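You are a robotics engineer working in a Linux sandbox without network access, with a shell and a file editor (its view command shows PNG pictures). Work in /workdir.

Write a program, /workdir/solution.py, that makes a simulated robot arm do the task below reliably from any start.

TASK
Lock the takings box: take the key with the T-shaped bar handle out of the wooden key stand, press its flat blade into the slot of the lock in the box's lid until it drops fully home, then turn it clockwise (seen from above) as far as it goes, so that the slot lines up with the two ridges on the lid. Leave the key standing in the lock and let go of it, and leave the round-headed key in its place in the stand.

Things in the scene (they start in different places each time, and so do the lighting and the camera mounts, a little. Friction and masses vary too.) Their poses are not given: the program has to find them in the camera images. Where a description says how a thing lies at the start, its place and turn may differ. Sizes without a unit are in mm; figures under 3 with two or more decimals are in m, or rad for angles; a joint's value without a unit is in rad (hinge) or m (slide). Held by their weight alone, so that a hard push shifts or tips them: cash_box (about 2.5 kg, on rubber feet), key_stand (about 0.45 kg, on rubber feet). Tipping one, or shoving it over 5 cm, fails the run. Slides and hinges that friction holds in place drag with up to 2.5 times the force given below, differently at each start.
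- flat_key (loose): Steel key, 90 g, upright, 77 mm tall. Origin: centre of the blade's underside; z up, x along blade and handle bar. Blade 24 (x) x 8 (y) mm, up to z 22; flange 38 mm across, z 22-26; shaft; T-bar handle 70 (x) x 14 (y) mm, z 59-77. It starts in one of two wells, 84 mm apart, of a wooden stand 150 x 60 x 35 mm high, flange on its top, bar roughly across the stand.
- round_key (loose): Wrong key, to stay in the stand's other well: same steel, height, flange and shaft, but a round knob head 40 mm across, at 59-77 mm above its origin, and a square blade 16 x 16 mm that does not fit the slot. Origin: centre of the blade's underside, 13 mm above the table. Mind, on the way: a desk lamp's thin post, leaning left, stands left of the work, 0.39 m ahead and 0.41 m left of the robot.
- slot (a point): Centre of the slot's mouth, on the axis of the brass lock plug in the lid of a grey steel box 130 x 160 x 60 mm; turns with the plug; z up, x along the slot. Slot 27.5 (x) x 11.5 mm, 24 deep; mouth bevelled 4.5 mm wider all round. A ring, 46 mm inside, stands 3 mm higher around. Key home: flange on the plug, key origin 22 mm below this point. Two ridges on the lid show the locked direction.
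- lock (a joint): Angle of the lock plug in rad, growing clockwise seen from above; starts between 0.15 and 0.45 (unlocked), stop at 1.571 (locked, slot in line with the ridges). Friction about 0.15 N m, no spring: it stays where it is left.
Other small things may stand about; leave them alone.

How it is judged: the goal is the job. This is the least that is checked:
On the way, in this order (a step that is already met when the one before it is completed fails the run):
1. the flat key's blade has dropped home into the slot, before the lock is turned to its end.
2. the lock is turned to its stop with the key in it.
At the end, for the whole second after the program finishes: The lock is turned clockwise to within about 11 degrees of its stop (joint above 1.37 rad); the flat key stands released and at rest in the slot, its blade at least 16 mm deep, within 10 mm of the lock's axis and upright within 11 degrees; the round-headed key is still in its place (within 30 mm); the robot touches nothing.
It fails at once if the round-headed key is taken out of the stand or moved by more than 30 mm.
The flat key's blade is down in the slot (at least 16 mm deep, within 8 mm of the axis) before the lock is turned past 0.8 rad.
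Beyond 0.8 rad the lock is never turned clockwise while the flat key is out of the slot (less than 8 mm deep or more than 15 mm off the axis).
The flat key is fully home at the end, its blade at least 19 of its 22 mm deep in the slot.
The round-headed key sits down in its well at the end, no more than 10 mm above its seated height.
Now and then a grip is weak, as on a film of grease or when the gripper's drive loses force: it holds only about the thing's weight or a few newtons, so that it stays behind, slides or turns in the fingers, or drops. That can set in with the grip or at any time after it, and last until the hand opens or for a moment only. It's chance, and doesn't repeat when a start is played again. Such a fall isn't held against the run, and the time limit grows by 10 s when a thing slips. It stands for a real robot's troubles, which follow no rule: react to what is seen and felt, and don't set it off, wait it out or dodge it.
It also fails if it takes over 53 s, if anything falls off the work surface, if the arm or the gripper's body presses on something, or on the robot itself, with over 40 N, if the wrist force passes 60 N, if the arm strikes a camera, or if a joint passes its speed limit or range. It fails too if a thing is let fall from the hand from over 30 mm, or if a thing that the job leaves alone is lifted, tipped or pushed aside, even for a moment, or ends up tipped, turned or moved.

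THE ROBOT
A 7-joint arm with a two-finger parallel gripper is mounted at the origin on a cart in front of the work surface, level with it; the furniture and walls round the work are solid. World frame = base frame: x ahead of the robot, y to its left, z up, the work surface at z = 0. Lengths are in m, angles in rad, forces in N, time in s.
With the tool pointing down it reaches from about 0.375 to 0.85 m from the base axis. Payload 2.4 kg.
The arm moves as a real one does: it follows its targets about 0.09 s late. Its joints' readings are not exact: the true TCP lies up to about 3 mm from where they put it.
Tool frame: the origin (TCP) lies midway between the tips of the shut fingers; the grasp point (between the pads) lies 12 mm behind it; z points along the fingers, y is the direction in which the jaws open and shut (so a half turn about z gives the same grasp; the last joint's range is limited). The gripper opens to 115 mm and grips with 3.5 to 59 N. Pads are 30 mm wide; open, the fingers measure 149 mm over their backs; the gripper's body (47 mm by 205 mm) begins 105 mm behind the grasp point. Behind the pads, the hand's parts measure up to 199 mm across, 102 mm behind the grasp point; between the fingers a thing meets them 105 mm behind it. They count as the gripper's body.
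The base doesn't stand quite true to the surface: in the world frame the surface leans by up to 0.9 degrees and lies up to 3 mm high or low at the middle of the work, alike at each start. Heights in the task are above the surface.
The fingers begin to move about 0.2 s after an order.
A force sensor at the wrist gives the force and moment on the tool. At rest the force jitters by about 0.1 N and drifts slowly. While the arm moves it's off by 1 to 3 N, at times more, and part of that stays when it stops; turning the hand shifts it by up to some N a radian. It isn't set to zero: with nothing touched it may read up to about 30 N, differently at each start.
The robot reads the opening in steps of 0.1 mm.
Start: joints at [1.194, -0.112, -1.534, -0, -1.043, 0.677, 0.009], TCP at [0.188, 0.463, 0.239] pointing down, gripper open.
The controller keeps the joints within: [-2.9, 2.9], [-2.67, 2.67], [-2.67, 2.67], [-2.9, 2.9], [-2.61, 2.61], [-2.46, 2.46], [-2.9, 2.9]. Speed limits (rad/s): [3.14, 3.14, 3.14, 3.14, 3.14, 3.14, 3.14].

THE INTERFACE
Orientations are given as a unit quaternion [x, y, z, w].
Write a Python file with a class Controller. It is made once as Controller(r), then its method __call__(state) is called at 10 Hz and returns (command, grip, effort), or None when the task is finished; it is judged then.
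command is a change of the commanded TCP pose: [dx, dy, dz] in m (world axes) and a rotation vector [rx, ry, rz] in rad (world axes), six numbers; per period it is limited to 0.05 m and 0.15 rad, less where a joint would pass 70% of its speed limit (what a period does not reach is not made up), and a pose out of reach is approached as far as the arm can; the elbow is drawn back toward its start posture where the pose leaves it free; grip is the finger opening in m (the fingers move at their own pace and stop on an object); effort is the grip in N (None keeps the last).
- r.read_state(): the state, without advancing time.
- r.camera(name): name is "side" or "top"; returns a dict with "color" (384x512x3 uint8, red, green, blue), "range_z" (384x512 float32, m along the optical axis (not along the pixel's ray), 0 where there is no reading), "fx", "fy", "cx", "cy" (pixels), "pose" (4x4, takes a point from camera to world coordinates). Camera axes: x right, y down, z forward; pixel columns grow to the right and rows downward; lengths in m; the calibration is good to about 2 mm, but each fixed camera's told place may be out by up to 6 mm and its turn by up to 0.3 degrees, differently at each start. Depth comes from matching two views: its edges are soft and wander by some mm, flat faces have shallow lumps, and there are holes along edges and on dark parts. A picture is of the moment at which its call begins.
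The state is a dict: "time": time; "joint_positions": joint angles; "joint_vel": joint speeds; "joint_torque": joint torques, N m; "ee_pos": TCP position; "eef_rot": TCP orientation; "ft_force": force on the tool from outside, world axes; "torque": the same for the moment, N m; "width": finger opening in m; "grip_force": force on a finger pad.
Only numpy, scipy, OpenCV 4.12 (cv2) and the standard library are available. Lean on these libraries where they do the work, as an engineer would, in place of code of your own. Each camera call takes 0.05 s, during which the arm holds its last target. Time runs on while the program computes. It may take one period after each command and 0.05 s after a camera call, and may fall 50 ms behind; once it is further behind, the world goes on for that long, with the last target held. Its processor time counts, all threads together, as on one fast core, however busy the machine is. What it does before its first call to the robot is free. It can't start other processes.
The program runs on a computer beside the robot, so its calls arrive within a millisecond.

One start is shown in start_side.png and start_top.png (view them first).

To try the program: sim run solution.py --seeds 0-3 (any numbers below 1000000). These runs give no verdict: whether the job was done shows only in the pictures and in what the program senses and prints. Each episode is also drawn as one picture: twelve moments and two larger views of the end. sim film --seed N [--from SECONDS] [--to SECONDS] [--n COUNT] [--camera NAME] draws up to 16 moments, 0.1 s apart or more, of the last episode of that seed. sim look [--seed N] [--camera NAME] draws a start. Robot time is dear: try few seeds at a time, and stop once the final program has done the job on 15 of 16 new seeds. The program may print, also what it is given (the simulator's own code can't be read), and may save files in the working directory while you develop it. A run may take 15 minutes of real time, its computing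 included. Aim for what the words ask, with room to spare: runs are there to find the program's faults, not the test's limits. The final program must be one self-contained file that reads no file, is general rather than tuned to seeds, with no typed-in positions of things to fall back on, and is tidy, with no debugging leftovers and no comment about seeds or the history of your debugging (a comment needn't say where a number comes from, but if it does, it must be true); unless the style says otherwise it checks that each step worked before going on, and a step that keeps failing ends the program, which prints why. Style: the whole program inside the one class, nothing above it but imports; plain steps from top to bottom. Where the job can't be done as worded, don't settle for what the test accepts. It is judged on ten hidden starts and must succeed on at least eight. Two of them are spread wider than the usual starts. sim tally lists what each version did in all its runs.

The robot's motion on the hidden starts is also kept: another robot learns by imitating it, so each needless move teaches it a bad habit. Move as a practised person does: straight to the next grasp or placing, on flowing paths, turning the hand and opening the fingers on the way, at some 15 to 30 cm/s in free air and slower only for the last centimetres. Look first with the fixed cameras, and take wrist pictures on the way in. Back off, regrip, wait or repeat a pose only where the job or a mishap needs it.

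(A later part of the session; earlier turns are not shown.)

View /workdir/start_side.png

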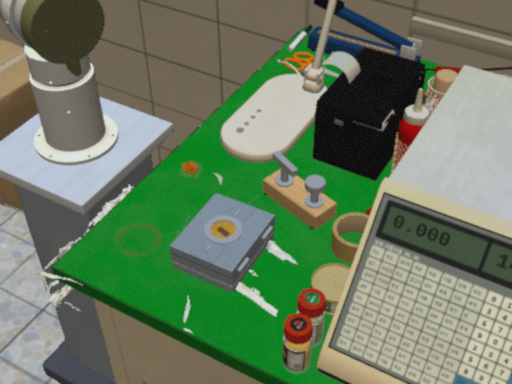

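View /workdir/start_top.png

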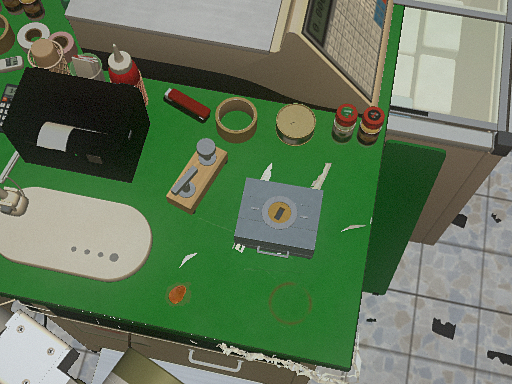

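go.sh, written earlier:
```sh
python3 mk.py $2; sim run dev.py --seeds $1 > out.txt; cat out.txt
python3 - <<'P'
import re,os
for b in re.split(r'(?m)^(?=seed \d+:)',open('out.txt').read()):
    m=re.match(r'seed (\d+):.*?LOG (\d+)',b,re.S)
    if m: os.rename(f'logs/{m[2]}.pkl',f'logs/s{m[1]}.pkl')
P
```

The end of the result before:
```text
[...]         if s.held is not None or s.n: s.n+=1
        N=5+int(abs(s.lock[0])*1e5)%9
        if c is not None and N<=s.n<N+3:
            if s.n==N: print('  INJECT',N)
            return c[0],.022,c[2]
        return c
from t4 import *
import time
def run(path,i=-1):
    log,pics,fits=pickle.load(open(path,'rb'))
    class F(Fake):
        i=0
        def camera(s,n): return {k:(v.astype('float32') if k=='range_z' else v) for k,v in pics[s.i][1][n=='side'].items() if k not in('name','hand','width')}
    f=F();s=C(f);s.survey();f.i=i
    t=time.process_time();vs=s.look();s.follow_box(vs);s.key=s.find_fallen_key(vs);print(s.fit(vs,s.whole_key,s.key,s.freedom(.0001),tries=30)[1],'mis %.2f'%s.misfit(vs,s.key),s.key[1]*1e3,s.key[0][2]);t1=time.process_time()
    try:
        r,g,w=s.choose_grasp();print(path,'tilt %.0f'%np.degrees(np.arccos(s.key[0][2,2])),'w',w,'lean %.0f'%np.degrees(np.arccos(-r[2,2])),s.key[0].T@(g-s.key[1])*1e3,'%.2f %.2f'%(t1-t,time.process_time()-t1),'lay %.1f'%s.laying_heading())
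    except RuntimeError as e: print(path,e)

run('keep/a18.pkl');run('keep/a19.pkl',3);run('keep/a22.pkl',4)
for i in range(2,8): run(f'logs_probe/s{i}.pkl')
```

```bash
cd /workdir && cp solution.py keep/before_wrist.py && cp logs/s19.pkl keep/b19.pkl && python3 - <<'P'
s=open('solution.py').read()
s=s.replace('''        scenery = scenery[np.linalg.norm(scenery - pos, axis=1) < 0.25]
        options = []
''','''        scenery = scenery[(np.linalg.norm(scenery - pos, axis=1) < 0.2) | (scenery[:, 2] > 0.07)]
        options = [(-1.0,)]
''')
s=s.replace('''            room = np.partition(np.minimum(fingers, body), 3)[3]
            merit = min(room, 0.005) - 0.0005 * rank - 0.005 * abs(lean) - 0.2 * abs(aside)
''','''            wrist = np.sqrt(x ** 2 + y ** 2 + (z + self.WRIST) ** 2) - self.WRIST_ROOM
            room = np.partition(np.min([fingers, body, wrist], axis=0), 3)[3]
            merit = min(room, 0.005) - 0.0005 * rank - 0.005 * np.arccos(-hand_rot[2, 2] * 0.999) - 0.2 * abs(aside)
''')
s=s.replace('''    WRIST = 0.38  # about how far the wrist is behind the TCP
''','''    WRIST, WRIST_ROOM = 0.38, 0.145  # about how far the wrist is behind the TCP, and the room it needs
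''')
s=s.replace("[10] > 0.145","[10] > self.WRIST_ROOM")
open('solution.py','w').write(s)
P
python3 - <<'P'
import pickle
log,pics,fits=pickle.load(open('/workdir/keep/b19.pkl','rb'))
print([round(p[0],1) for p in pics])
P
python3 t11.py
```

```text
[0.0, 2.6, 6.0, 8.2, 11.1, 13.5, 14.1, 16.6, 17.1, 19.5, 20.0]
0.4758175594082476 mis 0.00 [456.9 -12.4  68.6] [ 0.1  0.6 -0.8]
keep/a18.pkl tilt 145 w 0.038 lean 23 [-0.1 -1.1 35.3] 4.84 0.17 lay -2.0
0.5692631490861676 mis 0.00 [509.7 -99.5  12.9] [0.7 0.7 0.3]
keep/a19.pkl tilt 74 w 0.014 lean 42 [-5.6 -0.  65.8] 4.84 0.18 lay -2.0
0.4478954798626348 mis 0.00 [458.8  -2.1  25.5] [ 0.1  1.  -0.2]
keep/a22.pkl tilt 104 w 0.024 lean 5 [-0.  -7.8  3. ] 4.92 0.14 lay -1.9
0.5583475907709275 mis 0.02 [500.4  17.7  42.2] [-0.   0.9 -0.5]
logs_probe/s2.pkl tilt 117 w 0.024 lean 1 [-0.  -7.1  4.6] 5.05 0.16 lay -1.9
0.623184670708612 mis 0.00 [530.  -16.6  22.5] [-0.   1.  -0.2]
logs_probe/s3.pkl tilt 102 w 0.07 lean 1 [-0.  -2.9 68.6] 5.14 0.14 lay -1.9
0.6386684243326516 mis 0.00 [452.9  18.   28. ] [-0.   1.  -0.2]
logs_probe/s4.pkl tilt 103 w 0.024 lean 1 [-0.  -7.8  2.8] 4.61 0.14 lay -1.8
0.602325361510959 mis 0.00 [471.7  18.6  24.8] [-0.   1.  -0.2]
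logs_probe/s5.pkl tilt 101 w 0.07 lean 2 [-0.  -2.9 68.6] 5.28 0.16 lay -1.9
0.6631921531605629 mis 0.03 [452.8 183.9  20.3] [-0.   1.  -0.2]
logs_probe/s6.pkl tilt 102 w 0.07 lean 23 [-0.  -1.2 58.6] 5.27 0.13 lay -1.9
0.515153187467797 mis 0.00 [ 474.7 -116.5   67. ] [-0.   0.6 -0.8]
logs_probe/s7.pkl tilt 142 w 0.038 lean 0 [-0.1  2.9 35. ] 5.59 0.17 lay -2.0
```

```bash
cd /workdir && sh go.sh 19 x_drop.py
```

```text
seed 19: ran (24.27 s, 1.57 s of it while the program computed)
  peaks (forces smoothed over 0.04 s; joint_speed as a share of its limit): {'wrist_N': 14.24, 'joint_speed': 0.47}
  printed:
      0.1 grasp [485.  -38.8  69. ] 0.014 tilt 0
      2.7 register_to_fingers [0.9 1.5 1.3] [0. 0. 0.] 0.54
      INJECT 11
    At 5.4 s: the key has slipped from the fingers.
      6.0 find_key_again [-0.1  3.5  0. ] [ 0.   0.  14.6] 0.31
      8.2 grasp [544.9 -47.4  25.3] 0.014 tilt 75
      11.3 register_to_fingers [2.3 1.  0.1] [0. 0. 0.] 0.62
    At 12.2 s: the hand has run into something.
      14.0 find_key_again [ 1.7 -1.3  0.6] [ 0.7  0.8 -0.1] 0.55
          misfit 0.00
      14.0 grasp [544.6 -50.   25.9] 0.014 tilt 75
      14.6 register_to_fingers [ 0.8 -0.3  0.1] [0. 0. 0.] 0.59
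    At 15.7 s: the hand has run into something.
      17.4 find_key_again [ 1.2 -1.3 -0.4] [ 0.3 -0.3 -0.1] 0.53
          misfit 0.00
      17.4 grasp [545.  -51.1  25.8] 0.014 tilt 74
      18.1 register_to_fingers [-0.1 -0.1  0.1] [0. 0. 0.] 0.61
    At 19.1 s: the hand has run into something.
      20.9 find_key_again [-1.  -1.5 -0.7] [ 2.   1.  -1.8] 0.52
          misfit 0.00
    At 20.9 s: there is no room for the fingers round the fallen key.
      21.6 find_key_again [ 0.1 -0.1  0.5] [-1.3  0.3 -0.2] 0.53
          misfit 0.00
    At 21.6 s: there is no room for the fingers round the fallen key.
      22.1 find_key_again [-0.5  0.4 -0.8] [ 1.4  0.8 -0.4] 0.54
          misfit 0.00
    At 22.1 s: there is no room for the fingers round the fallen key.
      22.6 find_key_again [ 0.7 -0.7  0.5] [-0.6 -0.5  0.5] 0.53
          misfit 0.01
    At 22.6 s: there is no room for the fingers round the fallen key.
    Giving up: there is no room for the fingers round the fallen key, time after time.
    LOG 20834133 t=23.0
1 run
```

```bash
cd /workdir && sim film --seed 19 --from 7 --to 16 --n 6 --camera side; sim film --seed 19 --from 7 --to 13 --n 4 --camera top; ls -t pics | head -3; python3 show.py 19 11.2 12.6
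```

```text
picture: /workdir/pics/part_1_19.png
picture: /workdir/pics/part_2_19.png
part_2_19.png
part_1_19.png
film_50_19.png
11.27 [515.9 -17.1  72.6] [ 1.7 -3.3 -5.1] y-2.354 -0.001 F [0.0 0.0 0.0] Mz 0.00 w32.0 g0 reach/follow
11.42 [517.6 -17.3  69.5] [ 1.2 -4.7 -4.2] y-2.353 -0.002 F [ 0.5  0.4 -0.9] Mz 0.04 w32.0 g0 reach/follow
11.52 [518.9 -19.1  67.7] [ 1.1 -4.3 -4.6] y-2.354 -0.001 F [ 0.1  1.1 -0.7] Mz 0.07 w32.0 g0 reach/follow
11.62 [519.7 -21.4  65.0] [ 1.6 -3.6 -4.2] y-2.355 -0.000 F [ 0.4  0.5 -0.2] Mz 0.06 w32.0 g0 reach/follow
11.72 [520.7 -23.3  62.4] [ 1.9 -3.2 -3.8] y-2.355 0.000 F [ 0.1  1.1 -0.8] Mz 0.05 w32.0 g0 reach/follow
11.82 [521.8 -24.9  60.0] [ 1.9 -3.1 -3.7] y-2.355 0.000 F [ 1.1  0.4 -1.1] Mz 0.06 w32.0 g0 reach/follow
11.92 [523.0 -26.5  57.7] [ 2.0 -3.0 -3.6] y-2.355 0.000 F [ 0.6  0.8 -0.9] Mz 0.07 w32.0 g0 reach/follow
12.02 [524.3 -28.1  55.5] [ 2.1 -2.9 -3.6] y-2.355 0.000 F [ 0.3  0.5 -1.7] Mz 0.07 w32.0 g0 reach/follow
12.12 [525.5 -29.4  53.3] [0.0 0.0 0.0] y-2.355 0.000 F [-4.1  4.7  5.3] Mz -0.06 w32.0 g3 reach/follow
12.22 [526.8 -30.6  53.1] [-1.3  1.2  0.3] y-2.355 -0.000 F [-2.3  3.1  7.5] Mz -0.02 w32.0 g4 let_go
12.32 [526.8 -30.5  53.1] [-1.3  1.1  0.3] y-2.355 -0.000 F [-2.5  3.3  7.5] Mz -0.07 w32.0 g4 let_go
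12.42 [526.8 -30.5  53.1] [-1.3  1.1  0.3] y-2.355 -0.000 F [-2.7  3.4  7.2] Mz -0.06 w32.0 g4 let_go
12.52 [526.8 -30.5  53.1] [-1.3  1.1  0.3] y-2.355 -0.000 F [-2.5  3.3  7.1] Mz -0.07 w32.0 g4 let_go
```

View /workdir/pics/part_1_19.png

View /workdir/pics/part_2_19.png

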